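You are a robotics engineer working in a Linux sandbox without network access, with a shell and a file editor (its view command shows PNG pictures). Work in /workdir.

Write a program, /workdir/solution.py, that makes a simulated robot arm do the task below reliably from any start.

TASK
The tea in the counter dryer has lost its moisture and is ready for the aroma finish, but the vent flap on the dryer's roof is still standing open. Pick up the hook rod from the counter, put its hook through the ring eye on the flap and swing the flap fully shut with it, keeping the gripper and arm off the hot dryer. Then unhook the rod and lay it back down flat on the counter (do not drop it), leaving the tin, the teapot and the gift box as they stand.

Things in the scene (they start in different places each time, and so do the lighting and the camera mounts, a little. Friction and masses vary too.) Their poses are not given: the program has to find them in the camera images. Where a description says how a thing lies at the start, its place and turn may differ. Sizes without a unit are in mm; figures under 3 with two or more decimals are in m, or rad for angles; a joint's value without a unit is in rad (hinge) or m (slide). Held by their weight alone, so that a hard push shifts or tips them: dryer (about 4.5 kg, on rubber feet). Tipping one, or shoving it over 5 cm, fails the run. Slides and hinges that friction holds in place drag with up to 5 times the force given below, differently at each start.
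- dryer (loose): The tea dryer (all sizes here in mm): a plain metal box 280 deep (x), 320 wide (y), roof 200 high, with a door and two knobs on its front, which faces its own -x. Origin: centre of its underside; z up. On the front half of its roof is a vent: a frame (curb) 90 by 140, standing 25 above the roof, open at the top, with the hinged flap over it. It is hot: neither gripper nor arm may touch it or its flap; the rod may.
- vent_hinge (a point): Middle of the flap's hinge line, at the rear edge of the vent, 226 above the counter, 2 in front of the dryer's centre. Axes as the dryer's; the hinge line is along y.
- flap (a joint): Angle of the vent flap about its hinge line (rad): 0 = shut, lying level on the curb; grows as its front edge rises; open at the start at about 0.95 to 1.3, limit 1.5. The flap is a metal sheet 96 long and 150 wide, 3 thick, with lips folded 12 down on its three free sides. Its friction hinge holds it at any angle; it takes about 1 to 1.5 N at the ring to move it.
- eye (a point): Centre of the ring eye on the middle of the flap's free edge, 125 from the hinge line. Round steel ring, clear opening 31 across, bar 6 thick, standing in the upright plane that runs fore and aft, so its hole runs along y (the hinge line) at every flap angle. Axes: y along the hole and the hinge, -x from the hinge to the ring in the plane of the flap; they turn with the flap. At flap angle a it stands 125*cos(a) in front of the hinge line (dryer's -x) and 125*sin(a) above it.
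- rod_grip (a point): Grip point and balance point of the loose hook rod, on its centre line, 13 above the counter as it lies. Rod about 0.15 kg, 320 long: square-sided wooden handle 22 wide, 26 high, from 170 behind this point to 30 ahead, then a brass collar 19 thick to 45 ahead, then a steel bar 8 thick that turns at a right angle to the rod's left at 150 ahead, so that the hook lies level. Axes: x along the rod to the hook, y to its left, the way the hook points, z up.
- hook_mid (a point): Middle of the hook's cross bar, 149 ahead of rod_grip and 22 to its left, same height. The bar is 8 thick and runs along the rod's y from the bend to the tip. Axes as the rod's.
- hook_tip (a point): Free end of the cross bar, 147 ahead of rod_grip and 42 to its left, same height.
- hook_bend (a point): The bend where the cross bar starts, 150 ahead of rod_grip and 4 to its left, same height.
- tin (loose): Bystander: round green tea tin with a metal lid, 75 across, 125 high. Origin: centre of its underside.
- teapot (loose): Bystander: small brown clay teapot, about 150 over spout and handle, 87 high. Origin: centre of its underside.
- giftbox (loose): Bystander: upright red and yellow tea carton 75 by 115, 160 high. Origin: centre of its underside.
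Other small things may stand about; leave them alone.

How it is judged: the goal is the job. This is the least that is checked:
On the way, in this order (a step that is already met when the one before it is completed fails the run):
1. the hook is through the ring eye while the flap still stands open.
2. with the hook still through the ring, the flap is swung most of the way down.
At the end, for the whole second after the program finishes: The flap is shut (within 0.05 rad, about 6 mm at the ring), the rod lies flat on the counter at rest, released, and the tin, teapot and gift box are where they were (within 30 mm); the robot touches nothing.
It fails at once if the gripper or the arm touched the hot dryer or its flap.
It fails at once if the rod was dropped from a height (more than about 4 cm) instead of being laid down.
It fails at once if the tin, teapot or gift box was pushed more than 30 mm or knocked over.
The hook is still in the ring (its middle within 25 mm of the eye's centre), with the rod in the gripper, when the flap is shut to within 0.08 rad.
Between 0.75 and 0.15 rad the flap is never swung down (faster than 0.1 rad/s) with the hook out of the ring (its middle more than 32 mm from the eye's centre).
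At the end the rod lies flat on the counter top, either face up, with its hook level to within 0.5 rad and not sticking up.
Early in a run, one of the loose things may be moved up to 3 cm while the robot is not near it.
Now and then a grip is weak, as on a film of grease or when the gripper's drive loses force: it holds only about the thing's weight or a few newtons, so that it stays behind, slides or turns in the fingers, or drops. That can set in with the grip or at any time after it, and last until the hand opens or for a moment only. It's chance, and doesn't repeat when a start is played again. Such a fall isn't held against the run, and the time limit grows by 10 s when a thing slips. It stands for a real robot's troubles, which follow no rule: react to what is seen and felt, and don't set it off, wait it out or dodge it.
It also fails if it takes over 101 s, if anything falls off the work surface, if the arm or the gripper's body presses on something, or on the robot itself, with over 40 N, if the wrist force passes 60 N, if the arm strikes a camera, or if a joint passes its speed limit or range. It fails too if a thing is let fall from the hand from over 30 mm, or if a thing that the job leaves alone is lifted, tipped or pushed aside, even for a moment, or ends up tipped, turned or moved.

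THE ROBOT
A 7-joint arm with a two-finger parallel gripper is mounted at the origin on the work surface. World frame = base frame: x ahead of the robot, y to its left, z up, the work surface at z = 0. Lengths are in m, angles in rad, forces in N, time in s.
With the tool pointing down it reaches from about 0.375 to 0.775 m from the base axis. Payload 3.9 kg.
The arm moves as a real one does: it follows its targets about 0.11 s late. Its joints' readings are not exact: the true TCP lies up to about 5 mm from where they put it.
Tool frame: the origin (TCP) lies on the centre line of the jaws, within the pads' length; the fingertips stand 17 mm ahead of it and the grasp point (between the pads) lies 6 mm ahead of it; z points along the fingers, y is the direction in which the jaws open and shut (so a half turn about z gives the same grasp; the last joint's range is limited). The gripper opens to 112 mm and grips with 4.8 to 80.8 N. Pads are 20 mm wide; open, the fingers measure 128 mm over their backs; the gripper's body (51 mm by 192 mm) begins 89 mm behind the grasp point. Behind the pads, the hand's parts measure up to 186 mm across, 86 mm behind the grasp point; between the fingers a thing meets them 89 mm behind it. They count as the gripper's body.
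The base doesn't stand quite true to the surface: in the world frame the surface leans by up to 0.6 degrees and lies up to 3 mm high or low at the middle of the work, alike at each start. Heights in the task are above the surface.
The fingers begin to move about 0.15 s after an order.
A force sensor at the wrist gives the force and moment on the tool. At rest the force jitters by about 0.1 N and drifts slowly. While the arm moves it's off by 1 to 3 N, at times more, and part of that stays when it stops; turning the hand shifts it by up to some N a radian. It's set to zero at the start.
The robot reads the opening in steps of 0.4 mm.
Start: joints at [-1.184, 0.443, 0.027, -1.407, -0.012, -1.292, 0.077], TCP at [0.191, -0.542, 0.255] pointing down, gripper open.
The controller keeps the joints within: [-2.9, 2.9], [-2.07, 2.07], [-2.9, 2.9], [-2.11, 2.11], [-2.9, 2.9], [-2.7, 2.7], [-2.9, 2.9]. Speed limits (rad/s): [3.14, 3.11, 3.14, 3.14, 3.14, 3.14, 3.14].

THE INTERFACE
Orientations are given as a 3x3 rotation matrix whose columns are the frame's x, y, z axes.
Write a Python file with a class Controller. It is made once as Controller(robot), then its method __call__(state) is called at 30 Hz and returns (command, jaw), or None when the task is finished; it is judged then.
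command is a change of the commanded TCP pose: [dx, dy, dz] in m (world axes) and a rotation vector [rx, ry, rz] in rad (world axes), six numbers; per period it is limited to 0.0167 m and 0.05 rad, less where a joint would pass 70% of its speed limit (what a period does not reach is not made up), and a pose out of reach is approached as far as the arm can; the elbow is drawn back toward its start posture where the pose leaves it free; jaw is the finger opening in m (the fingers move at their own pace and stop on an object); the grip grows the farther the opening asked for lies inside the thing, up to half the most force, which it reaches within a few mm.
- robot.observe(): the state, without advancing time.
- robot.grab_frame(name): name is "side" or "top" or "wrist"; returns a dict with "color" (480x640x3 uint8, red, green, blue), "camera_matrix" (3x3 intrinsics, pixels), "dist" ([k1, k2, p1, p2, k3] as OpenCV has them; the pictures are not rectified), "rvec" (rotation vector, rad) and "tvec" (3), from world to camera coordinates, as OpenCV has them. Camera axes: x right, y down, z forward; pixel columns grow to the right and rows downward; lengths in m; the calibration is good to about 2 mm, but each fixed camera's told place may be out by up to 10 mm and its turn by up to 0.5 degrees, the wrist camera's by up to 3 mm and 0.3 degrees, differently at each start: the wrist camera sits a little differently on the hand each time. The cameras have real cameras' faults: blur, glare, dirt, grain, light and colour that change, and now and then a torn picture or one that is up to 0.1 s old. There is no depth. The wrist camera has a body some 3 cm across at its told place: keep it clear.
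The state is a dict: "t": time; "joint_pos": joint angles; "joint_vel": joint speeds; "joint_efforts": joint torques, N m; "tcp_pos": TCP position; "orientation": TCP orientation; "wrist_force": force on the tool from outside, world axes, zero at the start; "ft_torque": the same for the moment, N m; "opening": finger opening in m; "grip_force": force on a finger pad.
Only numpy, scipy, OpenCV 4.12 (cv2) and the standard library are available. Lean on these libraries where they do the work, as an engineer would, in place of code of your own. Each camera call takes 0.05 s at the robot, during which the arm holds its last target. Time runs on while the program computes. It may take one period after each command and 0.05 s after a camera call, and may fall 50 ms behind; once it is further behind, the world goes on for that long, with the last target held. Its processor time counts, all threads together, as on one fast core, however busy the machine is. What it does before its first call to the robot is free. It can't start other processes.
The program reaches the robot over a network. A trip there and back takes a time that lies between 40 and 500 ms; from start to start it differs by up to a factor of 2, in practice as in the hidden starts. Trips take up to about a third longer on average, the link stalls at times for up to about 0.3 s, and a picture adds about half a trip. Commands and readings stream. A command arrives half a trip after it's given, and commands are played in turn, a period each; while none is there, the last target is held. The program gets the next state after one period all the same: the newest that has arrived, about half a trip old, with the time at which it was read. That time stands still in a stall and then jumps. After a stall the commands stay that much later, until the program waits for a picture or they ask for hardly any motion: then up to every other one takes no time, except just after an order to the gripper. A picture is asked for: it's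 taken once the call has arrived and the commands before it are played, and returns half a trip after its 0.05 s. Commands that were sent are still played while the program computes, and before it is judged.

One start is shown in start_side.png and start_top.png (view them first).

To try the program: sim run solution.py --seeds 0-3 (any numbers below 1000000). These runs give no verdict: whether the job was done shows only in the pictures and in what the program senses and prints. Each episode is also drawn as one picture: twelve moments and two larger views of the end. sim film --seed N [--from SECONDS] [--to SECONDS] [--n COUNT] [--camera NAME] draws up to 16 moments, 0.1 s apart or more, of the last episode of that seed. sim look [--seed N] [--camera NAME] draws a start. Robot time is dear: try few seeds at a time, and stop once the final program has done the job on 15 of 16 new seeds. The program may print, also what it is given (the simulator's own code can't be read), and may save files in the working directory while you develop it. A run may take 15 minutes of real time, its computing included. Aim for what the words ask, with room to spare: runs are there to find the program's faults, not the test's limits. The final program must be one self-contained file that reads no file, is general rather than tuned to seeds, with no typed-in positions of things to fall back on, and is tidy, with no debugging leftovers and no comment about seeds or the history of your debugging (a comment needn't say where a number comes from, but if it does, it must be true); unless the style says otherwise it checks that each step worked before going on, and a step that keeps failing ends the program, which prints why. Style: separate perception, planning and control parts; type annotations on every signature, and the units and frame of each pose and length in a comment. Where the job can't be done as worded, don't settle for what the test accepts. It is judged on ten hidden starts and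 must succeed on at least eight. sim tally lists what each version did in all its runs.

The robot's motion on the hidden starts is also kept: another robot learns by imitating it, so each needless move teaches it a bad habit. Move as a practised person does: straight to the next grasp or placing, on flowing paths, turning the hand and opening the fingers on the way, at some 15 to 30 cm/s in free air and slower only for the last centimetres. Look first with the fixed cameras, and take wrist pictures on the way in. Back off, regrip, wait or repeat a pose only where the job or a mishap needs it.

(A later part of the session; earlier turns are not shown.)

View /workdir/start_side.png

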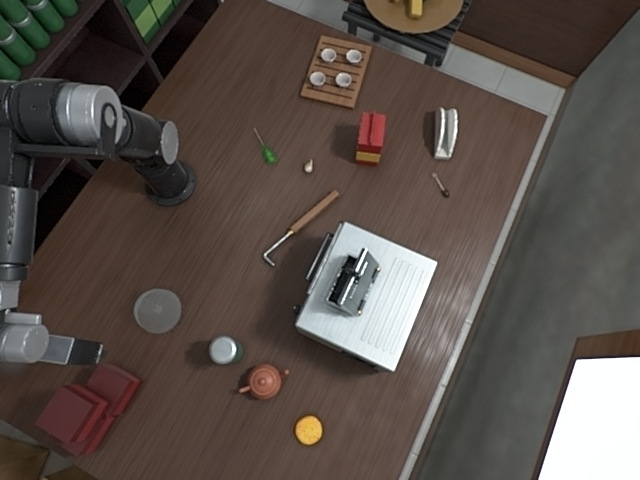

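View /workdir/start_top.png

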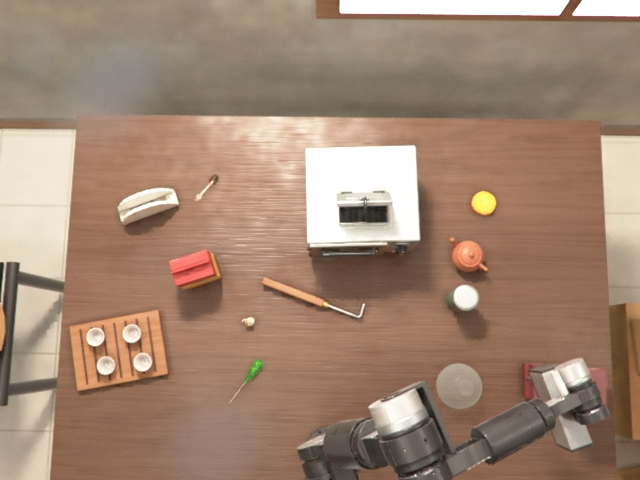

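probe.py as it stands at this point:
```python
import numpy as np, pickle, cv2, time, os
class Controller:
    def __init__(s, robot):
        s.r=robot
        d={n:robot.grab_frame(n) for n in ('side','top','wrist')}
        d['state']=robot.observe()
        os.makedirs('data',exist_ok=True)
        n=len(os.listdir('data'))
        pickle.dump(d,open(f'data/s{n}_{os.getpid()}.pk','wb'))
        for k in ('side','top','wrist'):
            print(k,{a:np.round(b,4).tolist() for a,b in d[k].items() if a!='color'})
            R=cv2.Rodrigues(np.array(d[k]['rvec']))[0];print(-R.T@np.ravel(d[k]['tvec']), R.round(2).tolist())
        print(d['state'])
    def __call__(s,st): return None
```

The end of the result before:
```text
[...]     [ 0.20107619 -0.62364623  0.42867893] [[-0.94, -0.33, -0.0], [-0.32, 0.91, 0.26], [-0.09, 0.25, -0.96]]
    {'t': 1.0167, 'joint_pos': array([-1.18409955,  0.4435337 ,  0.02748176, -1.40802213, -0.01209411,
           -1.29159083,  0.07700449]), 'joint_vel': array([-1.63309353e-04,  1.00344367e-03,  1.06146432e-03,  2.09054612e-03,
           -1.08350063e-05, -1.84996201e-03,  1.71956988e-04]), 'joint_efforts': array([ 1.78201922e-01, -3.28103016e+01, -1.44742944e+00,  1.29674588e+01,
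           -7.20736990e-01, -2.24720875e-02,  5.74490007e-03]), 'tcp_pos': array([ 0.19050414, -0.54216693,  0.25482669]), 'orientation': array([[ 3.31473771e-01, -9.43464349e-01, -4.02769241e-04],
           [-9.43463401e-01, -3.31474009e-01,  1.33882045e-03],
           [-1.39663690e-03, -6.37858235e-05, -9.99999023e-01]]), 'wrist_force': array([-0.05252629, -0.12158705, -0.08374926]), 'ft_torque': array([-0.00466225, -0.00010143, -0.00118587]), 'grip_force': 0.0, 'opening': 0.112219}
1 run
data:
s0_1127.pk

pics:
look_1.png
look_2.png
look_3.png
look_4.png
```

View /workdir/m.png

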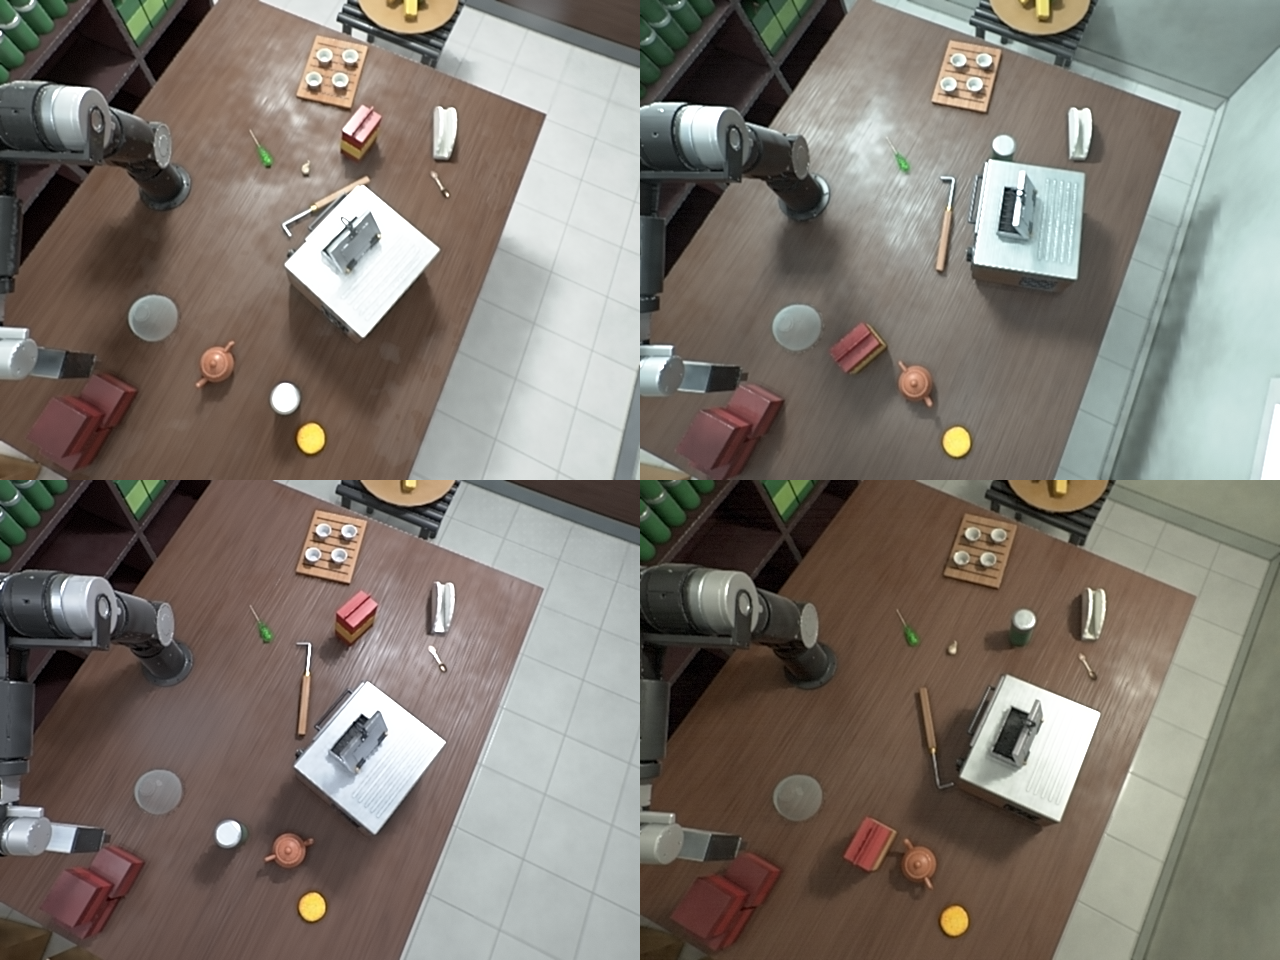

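```bash
cd /workdir; mkdir -p looks; for s in $(seq 0 23); do for c in top side; do f=$(sim look --seed $s --camera $c | awk '{print $2}'); mv $f looks/${c}_$s.png; done; done; python3 -c "
import cv2,numpy as np
a=[cv2.imread(f'looks/top_{i}.png')[100:440,130:550] for i in range(24)]
cv2.imwrite('m.png',np.vstack([np.hstack(a[i:i+4]) for i in range(0,12,4)]))
cv2.imwrite('m2.png',np.vstack([np.hstack(a[i:i+4]) for i in range(12,24,4)]))"; sim look --seed 0 --camera wrist
```

View /workdir/m.png

View /workdir/m2.png

```text
picture: /workdir/pics/look_53.png
```

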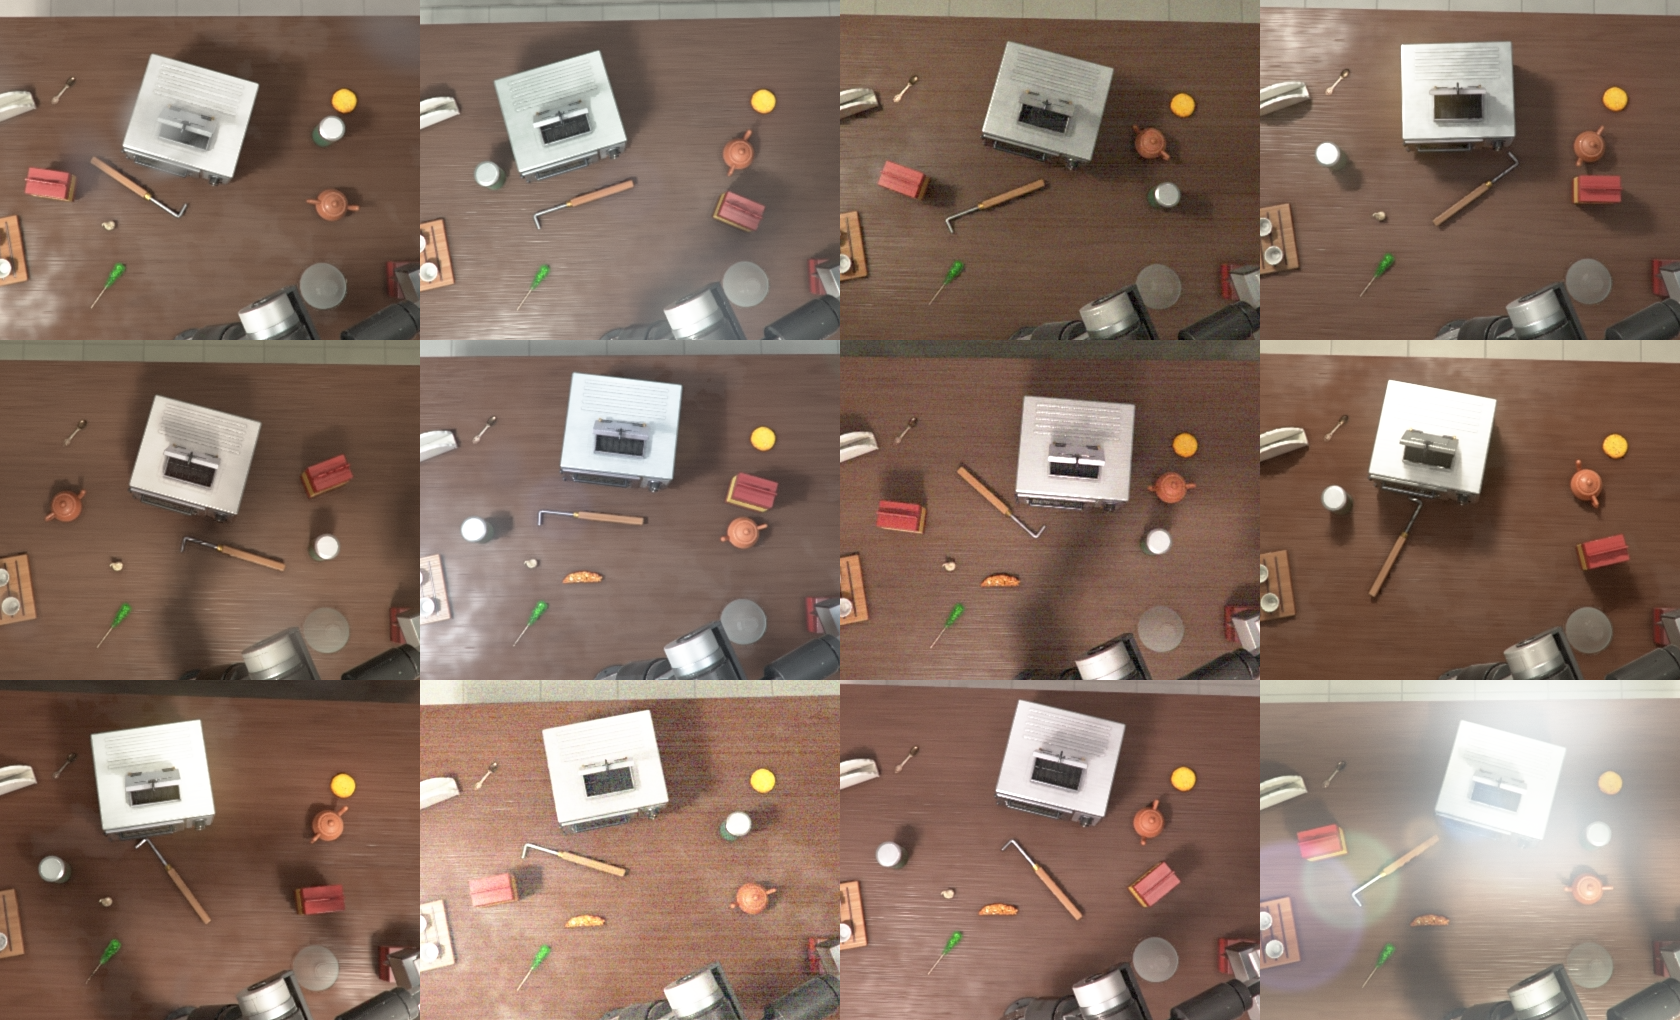

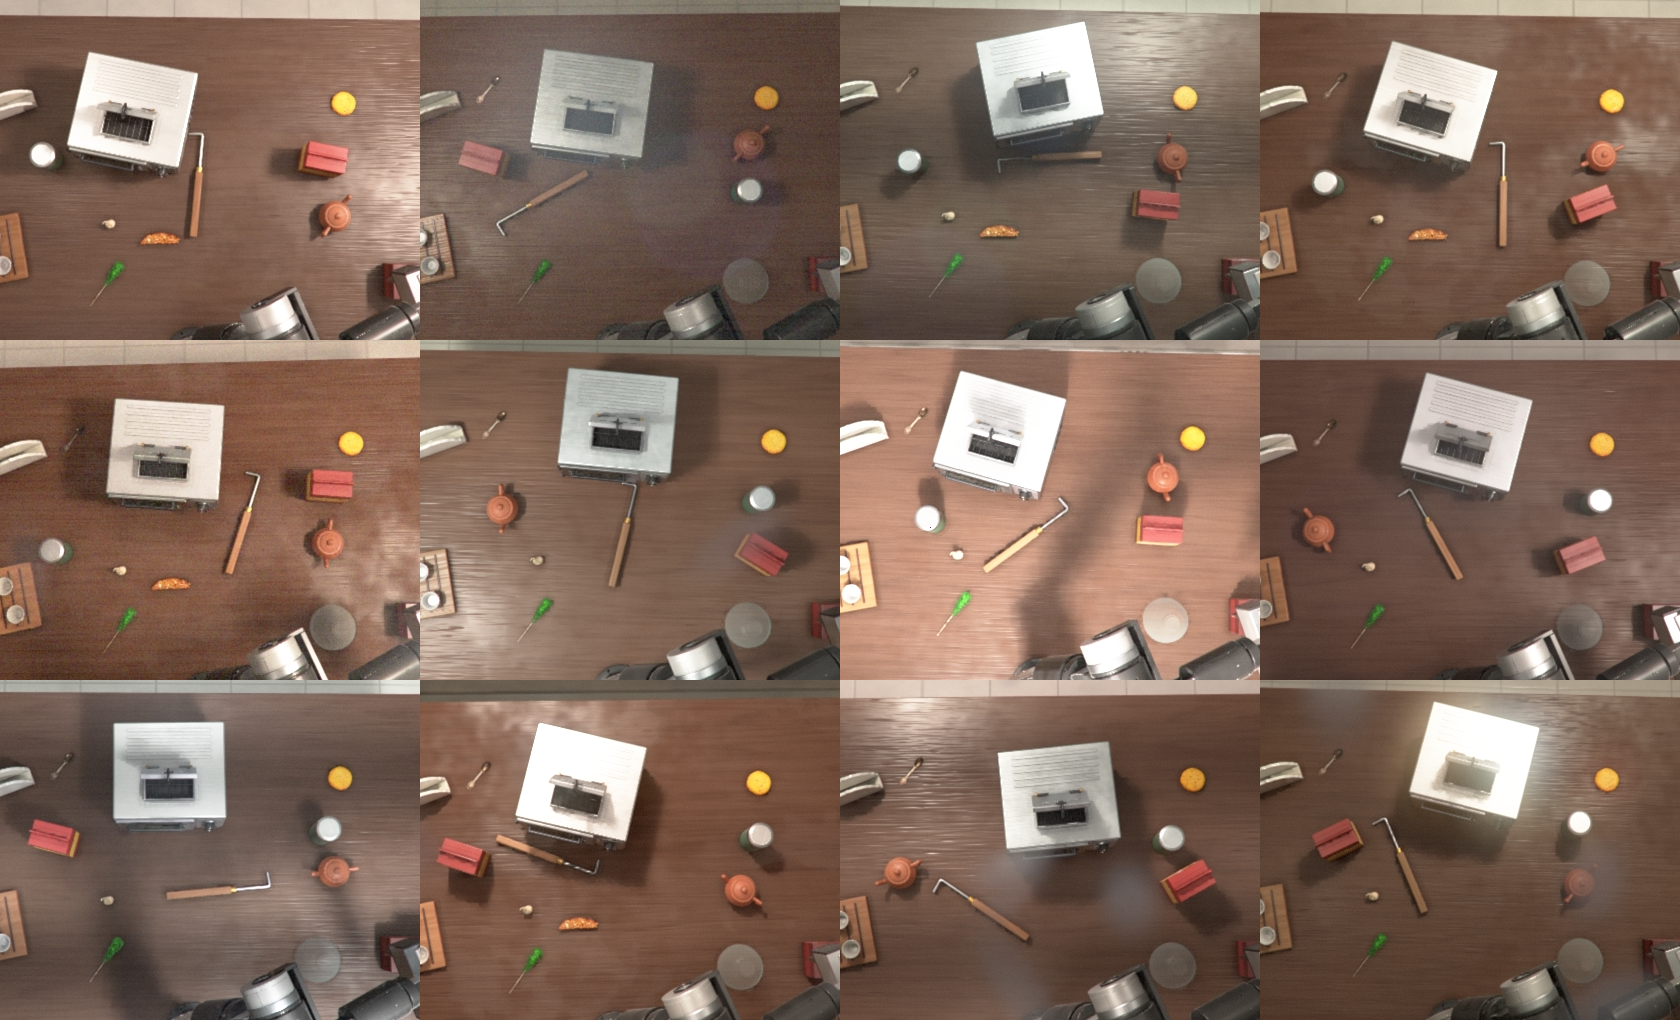

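```bash
cd /workdir; python3 -c "
import cv2,numpy as np
a=cv2.imread('pics/look_53.png')
z=lambda f,x,y:cv2.resize(cv2.imread(f)[y:y+160,x:x+213],(640,480),interpolation=cv2.INTER_CUBIC)
cv2.imwrite('m.png',np.vstack([np.hstack([a,z('looks/side_1.png',280,140),z('looks/side_2.png',270,190)]),np.hstack([z('looks/top_1.png',180,140),z('looks/top_2.png',230,130),z('looks/top_21.png',190,140)])]))"
```

View /workdir/m.png

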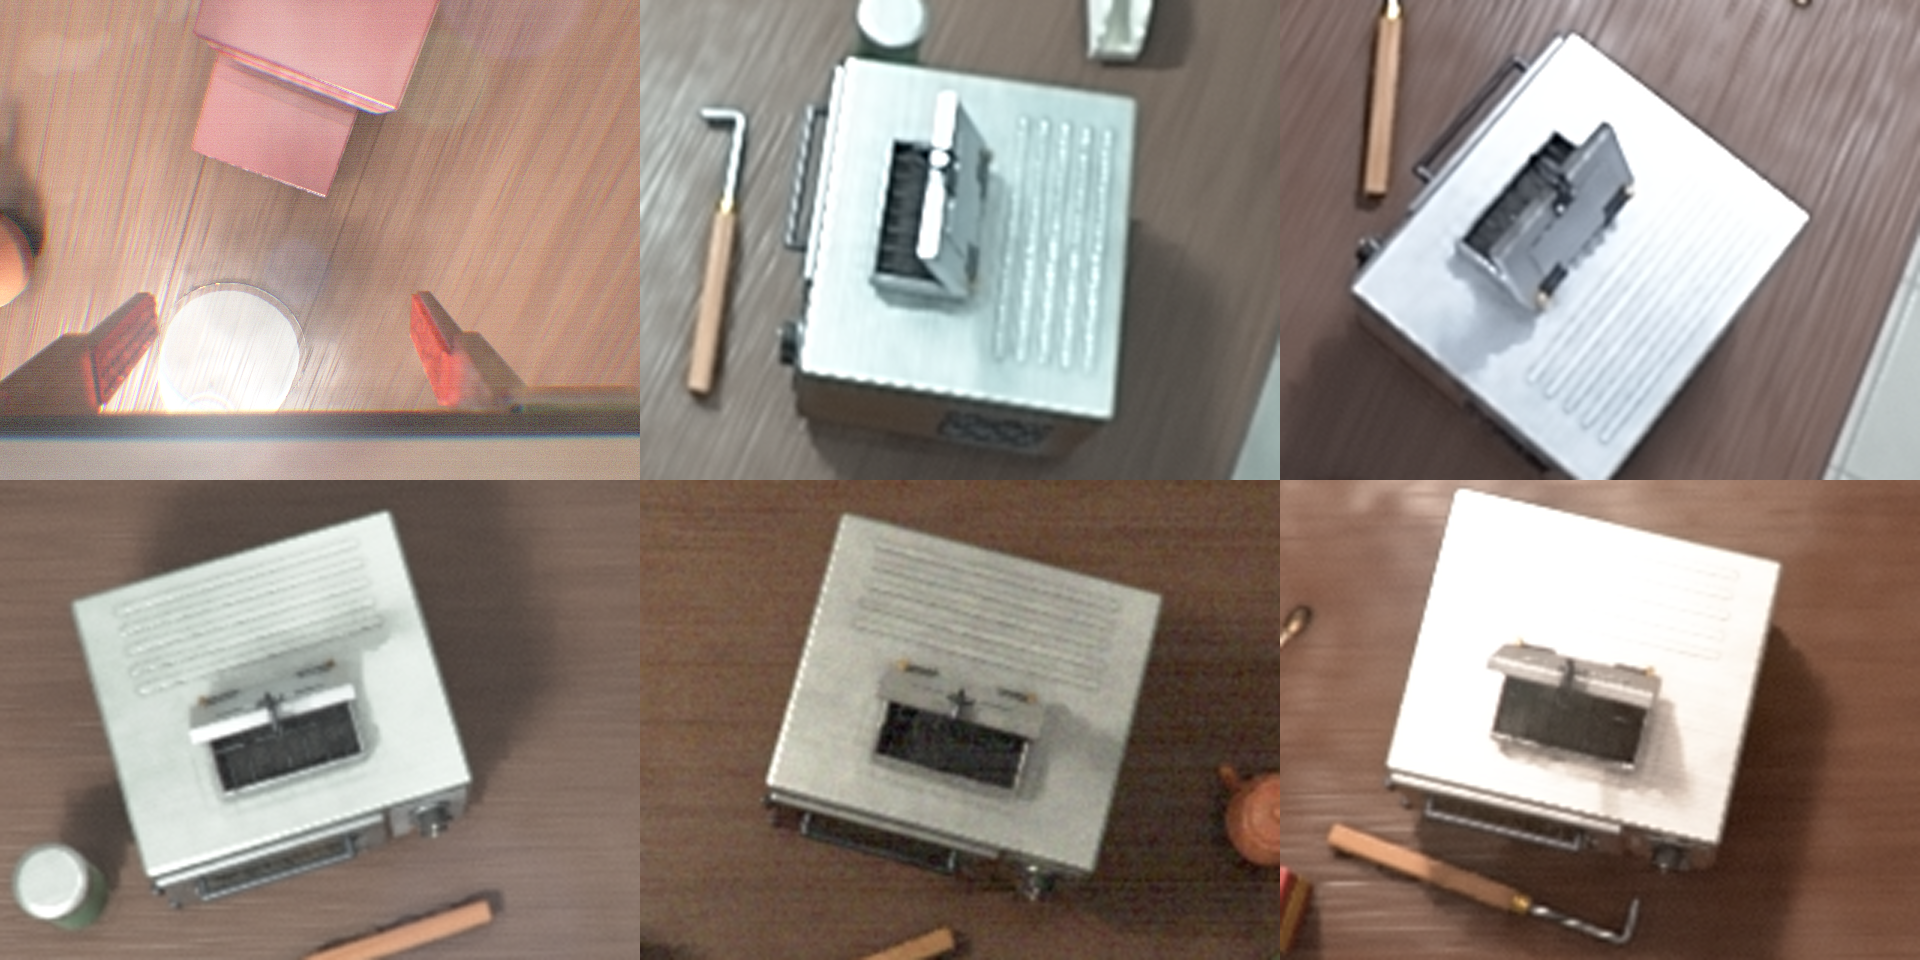

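```bash
cd /workdir; sim run probe.py --seeds 21 | cut -c1-260 | head -10;  sim run probe.py --seeds 14 | cut -c1-260 | head -10; ls data
for s in $(seq 24 63); do for c in top side; do f=$(sim look --seed $s --camera $c | awk '{print $2}'); mv $f looks/${c}_$s.png; done; done
python3 -c "
import cv2,numpy as np
a=[cv2.imread(f'looks/top_{i}.png')[110:410,150:510] for i in range(24,64)]
cv2.imwrite('m.png',np.vstack([np.hstack(a[i:i+5]) for i in range(0,20,5)]))
cv2.imwrite('m2.png',np.vstack([np.hstack(a[i:i+5]) for i in range(20,40,5)]))"
```

View /workdir/m.png

View /workdir/m2.png

```text
seed 21: ran (2.83 s)
  peaks (forces smoothed over 0.04 s; joint_speed as a share of its limit): {'wrist_N': 0.02, 'joint_speed': 0.0}
  printed:
    side {'camera_matrix': [[426.16, 0.0, 319.5], [0.0, 426.16, 239.5], [0.0, 0.0, 1.0]], 'dist': [-0.05, 0.06, 0.0, 0.0, 0.0], 'rvec': [2.7712, 0.6338, -0.1101], 'tvec': [-0.5056, -0.1601, 1.4199]}
    [ 0.71834776 -0.29758046  1.30109071] [[0.9, 0.44, -0.01], [0.41, -0.86, -0.3], [-0.14, 0.27, -0.95]]
    top {'camera_matrix': [[608.4, 0.0, 325.6333], [0.0, 608.4, 259.5], [0.0, 0.0, 1.0]], 'dist': [-0.0055, 0.0, 0.0, 0.0, 0.0], 'rvec': [2.1394, -2.1831, 0.1716], 'tvec': [0.0126, 0.6117, 1.8174]}
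    [0.36031184 0.0445113  1.88294562] [[-0.02, -1.0, 0.02], [-0.99, 0.02, -0.14], [0.14, -0.02, -0.99]]
    wrist {'camera_matrix': [[461.42, 0.0, 320.74], [0.0, 461.4, 245.12], [0.0, 0.0, 1.0]], 'dist': [0.0055, -0.0467, -0.0002, -0.0003, 0.0321], 'rvec': [-0.5151, 3.0275, 0.4047], 'tvec': [-0.0163, 0.5195, 0.5856]}
    [ 0.20107489 -0.62364692  0.42868043] [[-0.94, -0.33, -0.0], [-0.32, 0.91, 0.26], [-0.09, 0.25, -0.96]]
    {'t': 1.375, 'joint_pos': array([-1.18410144,  0.44352159,  0.02747653, -1.40802298, -0.01210328,
seed 14: ran (2.9 s)
  peaks (forces smoothed over 0.04 s; joint_speed as a share of its limit): {'wrist_N': 0.02, 'joint_speed': 0.0}
  printed:
    side {'camera_matrix': [[426.16, 0.0, 319.5], [0.0, 426.16, 239.5], [0.0, 0.0, 1.0]], 'dist': [-0.05, 0.06, 0.0, 0.0, 0.0], 'rvec': [2.7733, 0.623, -0.1005], 'tvec': [-0.5112, -0.1716, 1.4222]}
    [ 0.71909244 -0.31390339  1.30296792] [[0.9, 0.43, -0.0], [0.41, -0.86, -0.3], [-0.13, 0.27, -0.95]]
    top {'camera_matrix': [[608.4, 0.0, 325.6333], [0.0, 608.4, 259.5], [0.0, 0.0, 1.0]], 'dist': [-0.0055, 0.0, 0.0, 0.0, 0.0], 'rvec': [2.1989, -2.1426, 0.1364], 'tvec': [-0.0077, 0.5667, 1.8365]}
    [0.35916684 0.03112297 1.88789694] [[0.03, -1.0, 0.02], [-0.99, -0.03, -0.11], [0.11, -0.01, -0.99]]
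    wrist {'camera_matrix': [[461.42, 0.0, 320.74], [0.0, 461.4, 245.12], [0.0, 0.0, 1.0]], 'dist': [0.0055, -0.0467, -0.0002, -0.0003, 0.0321], 'rvec': [-0.5151, 3.0275, 0.4047], 'tvec': [-0.0163, 0.5195, 0.5856]}
    [ 0.20107452 -0.62364712  0.42868076] [[-0.94, -0.33, -0.0], [-0.32, 0.91, 0.26], [-0.09, 0.25, -0.96]]
    {'t': 1.4333, 'joint_pos': array([-1.18410724,  0.44352802,  0.02747993, -1.40802438, -0.01210383,
s0_1127.pk
s1_4077.pk
s2_4238.pk
```

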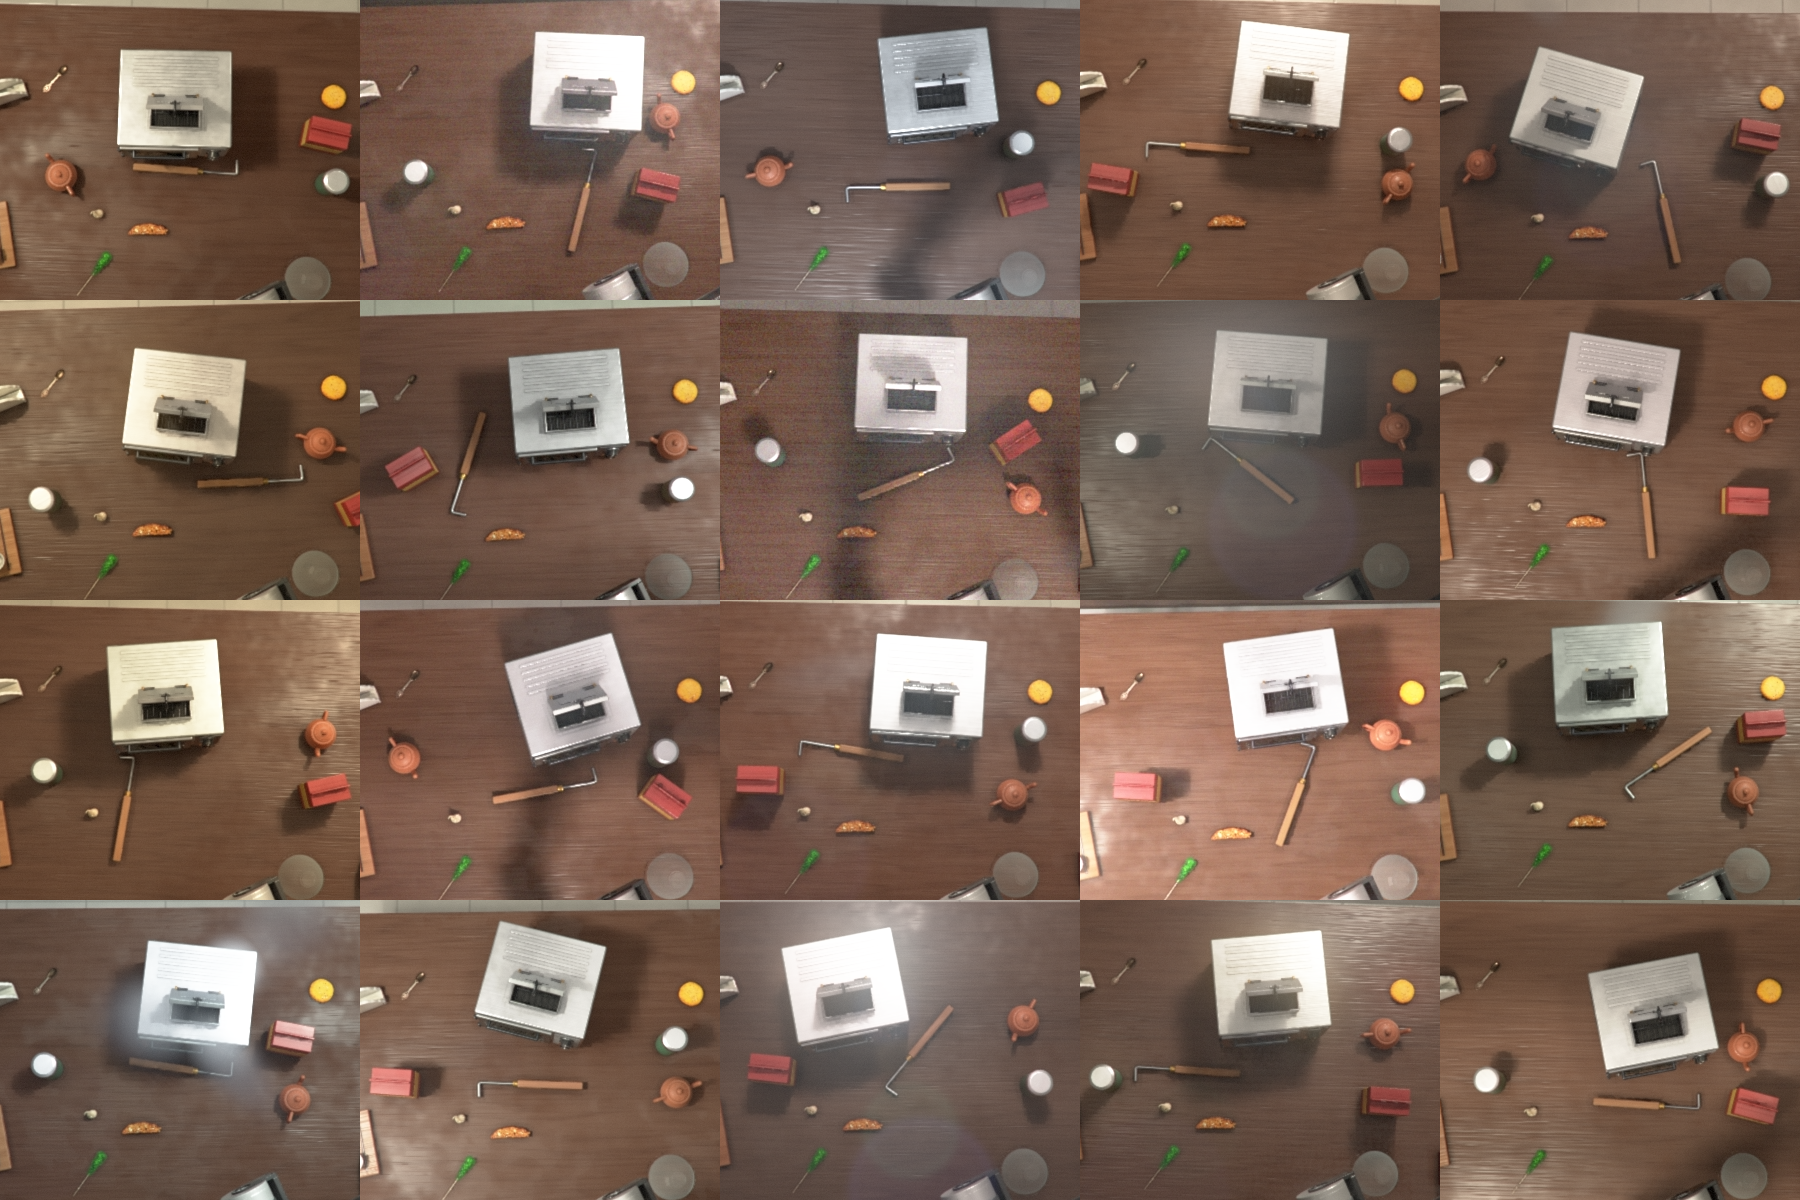

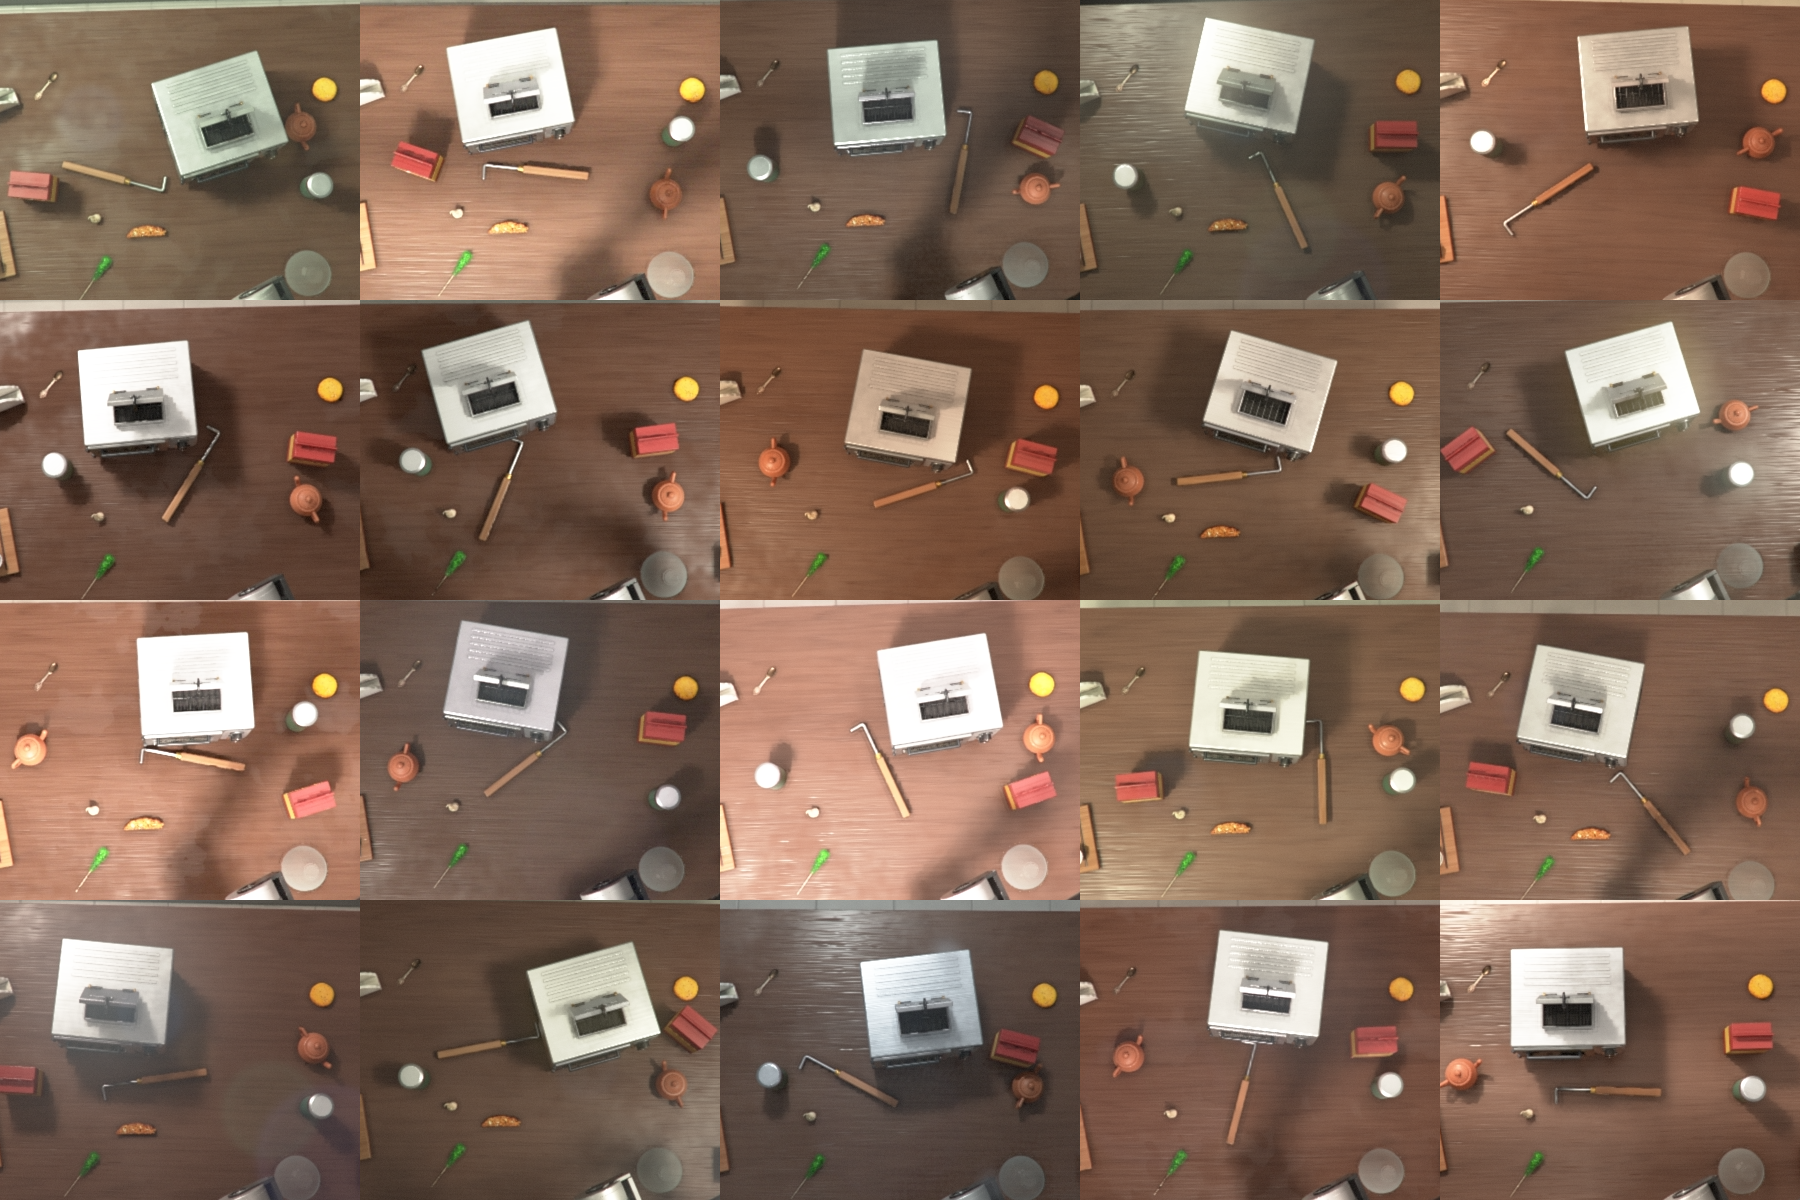

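```bash
cd /workdir; cat > coarse.py <<'E'
import numpy as np, cv2, pickle, time, glob
class Cam:
    def __init__(s,f,img=None):
        s.img=f['color'] if img is None else img
        s.K=np.array(f['camera_matrix']);s.d=np.array(f['dist']);s.R=cv2.Rodrigues(np.array(f['rvec'],float))[0];s.t=np.ravel(f['tvec'])
    def project(s,P):
        c=P@s.R.T+s.t; x=c[...,:2]/c[...,2:];r=(x*x).sum(-1,keepdims=True)
        x=x*(1+r*(s.d[0]+r*(s.d[1]+r*s.d[4])))
        return x*[s.K[0,0],s.K[1,1]]+s.K[:2,2]
def plan(cam,z,cell,c=(0.55,0),half=0.55):
    n=int(2*half/cell)|1;g=(np.arange(n)-n//2)*cell
    X,Y=np.meshgrid(g+c[0],g+c[1]);uv=cam.project(np.dstack([X,Y,np.full_like(X,z)])).astype(np.float32)
    return cv2.remap(cam.img,uv,None,cv2.INTER_LINEAR,borderMode=cv2.BORDER_REPLICATE).astype(np.float32)
def turned(im,yaw):
    n=im.shape[0];M=cv2.getRotationMatrix2D((n//2,n//2),np.degrees(yaw),1)
    return cv2.warpAffine(im,M,(n,n),borderMode=cv2.BORDER_REPLICATE)
def sh(a,dx,dy): return np.roll(a,(-int(round(dy)),-int(round(dx))),(0,1))
def best(sc,yaw,cell,c):
    n=sc.shape[0];_,v,_,(i,j)=cv2.minMaxLoc(sc);u=(np.array([i,j])-n//2)*cell
    return v,c[0]+u[0]*np.cos(yaw)-u[1]*np.sin(yaw),c[1]+u[0]*np.sin(yaw)+u[1]*np.cos(yaw),yaw
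def dryer(cam):
    cell=.005;c=(.65,0);g=plan(cam,.2,cell,c).mean(2);out=[]
    for yaw in np.arange(-.8,.81,.04):
        t=turned(g,yaw);gx=np.tanh((sh(t,1,0)-sh(t,-1,0))/25);gy=np.tanh((sh(t,0,1)-sh(t,0,-1))/25)
        ex=cv2.blur(gx,(1,63));ey=cv2.blur(gy,(55,1));v=cv2.blur(gx,(1,25))
        sc=(sh(ex,-28,0)-sh(ex,28,0)+sh(ey,0,-32)-sh(ey,0,32))/4
        out.append(best(sc,yaw,cell,c))
    return max(out)
def rod(cam,dry=None):
    cell=.003;c=(.5,0);im=plan(cam,.02,cell,c,.48);out=[]
    lum=im.mean(2);warm=im[...,0]-im[...,2]
    for yaw in np.arange(0,np.pi,np.pi/60):
        L=turned(lum,yaw);W=turned(warm,yaw)
        def ridge(a,w,k,s):
            a=cv2.blur(a,(5,w));return np.tanh(np.minimum(a-sh(a,0,k),a-sh(a,0,-k))/s)
        h=cv2.blur(ridge(W,5,7,10)+.5*ridge(L,5,7,15),(63,1))/1.5
        b=ridge(L,1,3,20);b=cv2.blur(b,(31,1));b=cv2.dilate(b,np.ones((3,1)))
        a=cv2.blur(L,(1,3));k=cv2.dilate(cv2.blur(np.tanh(np.minimum(a-sh(a,3,0),a-sh(a,-3,0))/20),(1,11)),np.ones((3,3)))
        for s in (1,-1):
            sc=sh(h,-s*23.3,0)*.5+sh(b,s*32,0)*.35+.15*sh(k,s*50,s*8)
            v,x,y,_=best(sc,yaw,cell,c);out.append((v,x,y,yaw if s>0 else yaw-np.pi))
    out.sort(reverse=True);b=out[0]
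    alt=[o for o in out if np.hypot(o[1]-b[1],o[2]-b[2])>.05 or np.cos(o[3]-b[3])<.9][0]
    return b,alt
if __name__=='__main__':
    d=pickle.load(open(glob.glob('data/s1_*')[0],'rb'))
    for i in range(64):
        cam=Cam(d['top'],cv2.imread(f'looks/top_{i}.png')[...,::-1].copy())
        t=time.time();D=dryer(cam);t1=time.time();R,alt=rod(cam);t2=time.time()
        c,s=np.cos(D[3]),np.sin(D[3]);rel=np.array([[c,s],[-s,c]])@(np.array(R[1:3])-D[1:3])
        gap=np.hypot(*np.maximum(np.abs(rel)-[.14,.16],0))
        print(i,np.round(D,2),np.round(R,2),'alt %.2f'%alt[0],'gap %.3f relyaw %.2f'%(gap,R[3]-D[3]),rel.round(2),'%.2f %.2f'%(t1-t,t2-t1))
E
python3 coarse.py
```

```text
0 [ 1.    0.72  0.01 -0.32] [ 1.    0.52  0.18 -2.2 ] alt 0.50 gap 0.097 relyaw -1.88 [-0.24  0.1 ] 0.06 0.26
1 [0.94 0.73 0.16 0.28] [1.   0.49 0.11 1.83] alt 0.58 gap 0.101 relyaw 1.55 [-0.24  0.02] 0.04 0.28
2 [ 0.95  0.75 -0.04 -0.28] [1.   0.49 0.14 1.94] alt 0.54 gap 0.163 relyaw 2.22 [-0.3   0.09] 0.05 0.28
3 [ 0.99  0.79 -0.    0.  ] [ 0.98  0.52 -0.07 -0.99] alt 0.54 gap 0.134 relyaw -0.99 [-0.27 -0.06] 0.05 0.30
4 [ 0.97  0.72 -0.   -0.28] [ 0.94  0.45 -0.11  1.26] alt 0.51 gap 0.092 relyaw 1.54 [-0.23 -0.18] 0.05 0.32
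5 [ 0.99  0.8  -0.02 -0.12] [1.   0.57 0.09 1.47] alt 0.50 gap 0.108 relyaw 1.59 [-0.25  0.08] 0.05 0.27
6 [ 0.99  0.74 -0.11 -0.12] [ 1.    0.6   0.11 -2.3 ] alt 0.54 gap 0.050 relyaw -2.18 [-0.16  0.2 ] 0.05 0.25
7 [ 0.98  0.77  0.06 -0.2 ] [ 0.97  0.48  0.18 -0.52] alt 0.50 gap 0.176 relyaw -0.32 [-0.32  0.06] 0.04 0.30
8 [1.   0.78 0.12 0.12] [0.99 0.5  0.06 0.63] alt 0.47 gap 0.149 relyaw 0.51 [-0.29 -0.02] 0.05 0.30
9 [0.97 0.8  0.03 0.16] [1.   0.56 0.14 1.26] alt 0.50 gap 0.078 relyaw 1.10 [-0.22  0.14] 0.05 0.27
10 [ 0.99  0.83 -0.07 -0.24] [ 1.    0.5  -0.02  0.68] alt 0.50 gap 0.189 relyaw 0.92 [-0.33 -0.03] 0.05 0.28
11 [ 0.65  0.76 -0.13 -0.28] [0.98 0.53 0.19 2.15] alt 0.44 gap 0.185 relyaw 2.43 [-0.3   0.24] 0.06 0.29
12 [ 1.    0.74  0.18 -0.24] [ 1.    0.55 -0.01 -0.1 ] alt 0.52 gap 0.067 relyaw 0.14 [-0.14 -0.23] 0.05 0.29
13 [ 0.94  0.76  0.07 -0.16] [0.97 0.5  0.24 2.09] alt 0.47 gap 0.143 relyaw 2.25 [-0.28  0.13] 0.05 0.30
14 [ 0.97  0.82 -0.01  0.16] [ 0.79  0.62 -0.03  1.57] alt 0.53 gap 0.062 relyaw 1.41 [-0.2   0.01] 0.05 0.31
15 [ 0.97  0.76  0.07 -0.32] [ 1.    0.52 -0.15 -0.05] alt 0.52 gap 0.127 relyaw 0.27 [-0.17 -0.28] 0.06 0.37
16 [ 0.96  0.73  0.08 -0.08] [ 1.    0.55 -0.15 -0.31] alt 0.51 gap 0.092 relyaw -0.23 [-0.16 -0.25] 0.06 0.31
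17 [ 1.    0.82 -0.01 -0.12] [ 0.96  0.51 -0.02 -0.26] alt 0.49 gap 0.164 relyaw -0.14 [-0.3  -0.05] 0.05 0.28
18 [ 0.94  0.79  0.1  -0.28] [ 0.66  0.5   0.02 -0.99] alt 0.39 gap 0.120 relyaw -0.71 [-0.26 -0.16] 0.04 0.30
19 [ 0.99  0.79 -0.03 -0.28] [0.99 0.52 0.07 0.52] alt 0.50 gap 0.145 relyaw 0.80 [-0.29  0.03] 0.05 0.27
20 [1.   0.8  0.08 0.  ] [ 1.    0.46 -0.07 -1.52] alt 0.51 gap 0.199 relyaw -1.52 [-0.34 -0.15] 0.05 0.28
21 [ 0.98  0.76  0.1  -0.24] [ 0.98  0.57  0.21 -1.94] alt 0.52 gap 0.075 relyaw -1.70 [-0.21  0.07] 0.05 0.28
22 [ 0.99  0.72 -0.06  0.08] [0.99 0.42 0.17 0.94] alt 0.47 gap 0.172 relyaw 0.86 [-0.28  0.25] 0.05 0.26
23 [ 0.99  0.82 -0.05 -0.28] [0.99 0.55 0.16 0.37] alt 0.50 gap 0.180 relyaw 0.65 [-0.32  0.13] 0.05 0.28
24 [ 1.    0.74  0.   -0.04] [ 0.98  0.55 -0.04 -1.68] alt 0.51 gap 0.051 relyaw -1.64 [-0.19 -0.04] 0.05 0.29
25 [ 0.98  0.79 -0.15 -0.08] [ 0.95  0.46 -0.15 -0.26] alt 0.50 gap 0.187 relyaw -0.18 [-0.33 -0.03] 0.05 0.31
26 [ 1.    0.79 -0.12  0.08] [1.   0.5  0.01 1.57] alt 0.51 gap 0.139 relyaw 1.49 [-0.28  0.15] 0.05 0.29
27 [ 0.91  0.8  -0.1  -0.16] [0.99 0.63 0.19 1.47] alt 0.53 gap 0.118 relyaw 1.63 [-0.21  0.25] 0.07 0.29
28 [ 0.95  0.72  0.11 -0.32] [ 0.98  0.43 -0.15  0.21] alt 0.57 gap 0.179 relyaw 0.53 [-0.19 -0.33] 0.05 0.27
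29 [ 1.    0.73 -0.02 -0.16] [ 0.99  0.51 -0.24 -1.52] alt 0.50 gap 0.094 relyaw -1.36 [-0.18 -0.25] 0.05 0.29
30 [ 0.98  0.73 -0.09  0.08] [0.99 0.57 0.22 2.83] alt 0.49 gap 0.158 relyaw 2.75 [-0.14  0.32] 0.05 0.29
31 [ 0.97  0.78 -0.05 -0.04] [ 0.99  0.53 -0.04 -1.2 ] alt 0.51 gap 0.110 relyaw -1.16 [-0.25 -0.01] 0.05 0.29
32 [ 0.97  0.79 -0.04 -0.12] [0.94 0.56 0.02 0.89] alt 0.47 gap 0.092 relyaw 1.01 [-0.23  0.03] 0.05 0.32
33 [ 1.    0.77 -0.   -0.2 ] [ 0.99  0.46 -0.09  0.1 ] alt 0.53 gap 0.148 relyaw 0.30 [-0.29 -0.15] 0.05 0.30
34 [0.99 0.76 0.03 0.04] [ 0.99  0.44  0.15 -0.16] alt 0.51 gap 0.176 relyaw -0.20 [-0.32  0.14] 0.05 0.34
35 [ 1.    0.75 -0.1   0.28] [ 0.99  0.49 -0.04 -1.41] alt 0.56 gap 0.091 relyaw -1.69 [-0.23  0.13] 0.05 0.29
36 [ 0.97  0.78 -0.1  -0.08] [0.96 0.62 0.15 1.36] alt 0.52 gap 0.076 relyaw 1.44 [-0.17  0.23] 0.05 0.29
37 [ 1.    0.78 -0.08  0.12] [ 0.99  0.48 -0.13 -0.37] alt 0.49 gap 0.167 relyaw -0.49 [-0.31 -0.  ] 0.04 0.26
38 [0.96 0.81 0.02 0.04] [ 0.99  0.58 -0.15  2.15] alt 0.51 gap 0.096 relyaw 2.11 [-0.24 -0.16] 0.04 0.28
39 [ 0.92  0.75 -0.06 -0.12] [ 0.84  0.56 -0.02 -1.73] alt 0.45 gap 0.054 relyaw -1.61 [-0.19  0.02] 0.05 0.29
40 [ 0.98  0.79 -0.01 -0.28] [1.   0.51 0.03 1.52] alt 0.52 gap 0.141 relyaw 1.80 [-0.28 -0.04] 0.05 0.29
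41 [0.98 0.78 0.14 0.2 ] [ 0.98  0.62 -0.06  2.46] alt 0.48 gap 0.066 relyaw 2.26 [-0.2  -0.17] 0.05 0.28
42 [ 0.98  0.78 -0.04  0.08] [0.94 0.56 0.22 1.47] alt 0.54 gap 0.132 relyaw 1.39 [-0.2   0.28] 0.05 0.28
43 [ 1.    0.7  -0.1   0.16] [ 0.96  0.44 -0.1  -1.68] alt 0.57 gap 0.118 relyaw -1.84 [-0.26  0.04] 0.05 0.29
44 [ 0.98  0.7  -0.12  0.28] [ 1.    0.53  0.19 -1.83] alt 0.49 gap 0.183 relyaw -2.11 [-0.07  0.34] 0.05 0.28
45 [1.   0.78 0.07 0.16] [1.   0.55 0.01 1.47] alt 0.50 gap 0.098 relyaw 1.31 [-0.24 -0.02] 0.05 0.27
46 [0.99 0.76 0.03 0.08] [ 0.96  0.58 -0.2  -0.21] alt 0.45 gap 0.080 relyaw -0.29 [-0.19 -0.22] 0.05 0.28
47 [ 0.99  0.81  0.02 -0.24] [ 0.94  0.47 -0.07  0.42] alt 0.61 gap 0.170 relyaw 0.66 [-0.31 -0.17] 0.05 0.27
48 [ 0.99  0.8  -0.06  0.08] [1.   0.48 0.22 2.15] alt 0.46 gap 0.212 relyaw 2.07 [-0.3  0.3] 0.05 0.28
49 [0.99 0.76 0.11 0.08] [ 1.    0.54 -0.05 -0.58] alt 0.51 gap 0.089 relyaw -0.66 [-0.23 -0.15] 0.04 0.29
50 [1.   0.79 0.13 0.28] [ 0.99  0.5   0.1  -0.42] alt 0.51 gap 0.151 relyaw -0.70 [-0.29  0.05] 0.05 0.32
51 [ 0.98  0.72 -0.03 -0.2 ] [ 0.97  0.5  -0.08 -1.26] alt 0.51 gap 0.070 relyaw -1.06 [-0.21 -0.09] 0.04 0.32
52 [ 0.98  0.76 -0.04 -0.32] [ 1.    0.54  0.07 -1.47] alt 0.49 gap 0.110 relyaw -1.15 [-0.25  0.04] 0.05 0.26
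53 [ 1.    0.79 -0.04  0.28] [ 1.    0.57  0.2  -2.3 ] alt 0.60 gap 0.139 relyaw -2.58 [-0.14  0.3 ] 0.05 0.26
54 [ 0.9   0.78 -0.05  0.08] [ 1.    0.59 -0.05  1.36] alt 0.48 gap 0.048 relyaw 1.28 [-0.19  0.02] 0.05 0.29
55 [ 0.96  0.8   0.08 -0.2 ] [ 0.99  0.58  0.02 -0.94] alt 0.50 gap 0.069 relyaw -0.74 [-0.21 -0.1 ] 0.06 0.30
56 [ 0.93  0.76 -0.12  0.16] [0.84 0.56 0.04 0.42] alt 0.39 gap 0.039 relyaw 0.26 [-0.16  0.19] 0.05 0.30
57 [ 0.99  0.73  0.02 -0.12] [ 0.98  0.55 -0.2   0.  ] alt 0.51 gap 0.078 relyaw 0.12 [-0.15 -0.24] 0.05 0.26
58 [ 0.97  0.74  0.1  -0.2 ] [ 0.99  0.43 -0.11  0.68] alt 0.47 gap 0.160 relyaw 0.88 [-0.26 -0.26] 0.05 0.23
59 [ 0.97  0.76  0.18 -0.12] [0.77 0.52 0.07 1.73] alt 0.46 gap 0.083 relyaw 1.85 [-0.22 -0.13] 0.04 0.26
60 [ 1.    0.73 -0.16  0.24] [ 0.87  0.63  0.14 -1.41] alt 0.50 gap 0.155 relyaw -1.65 [-0.02  0.31] 0.05 0.30
61 [ 0.94  0.73 -0.07  0.08] [0.99 0.53 0.15 1.05] alt 0.45 gap 0.079 relyaw 0.97 [-0.17  0.23] 0.05 0.31
62 [ 0.98  0.78 -0.04 -0.12] [ 1.    0.49  0.04 -0.26] alt 0.49 gap 0.154 relyaw -0.14 [-0.29  0.04] 0.06 0.33
63 [1.   0.74 0.14 0.  ] [0.95 0.49 0.03 1.52] alt 0.62 gap 0.112 relyaw 1.52 [-0.25 -0.11] 0.05 0.31
```

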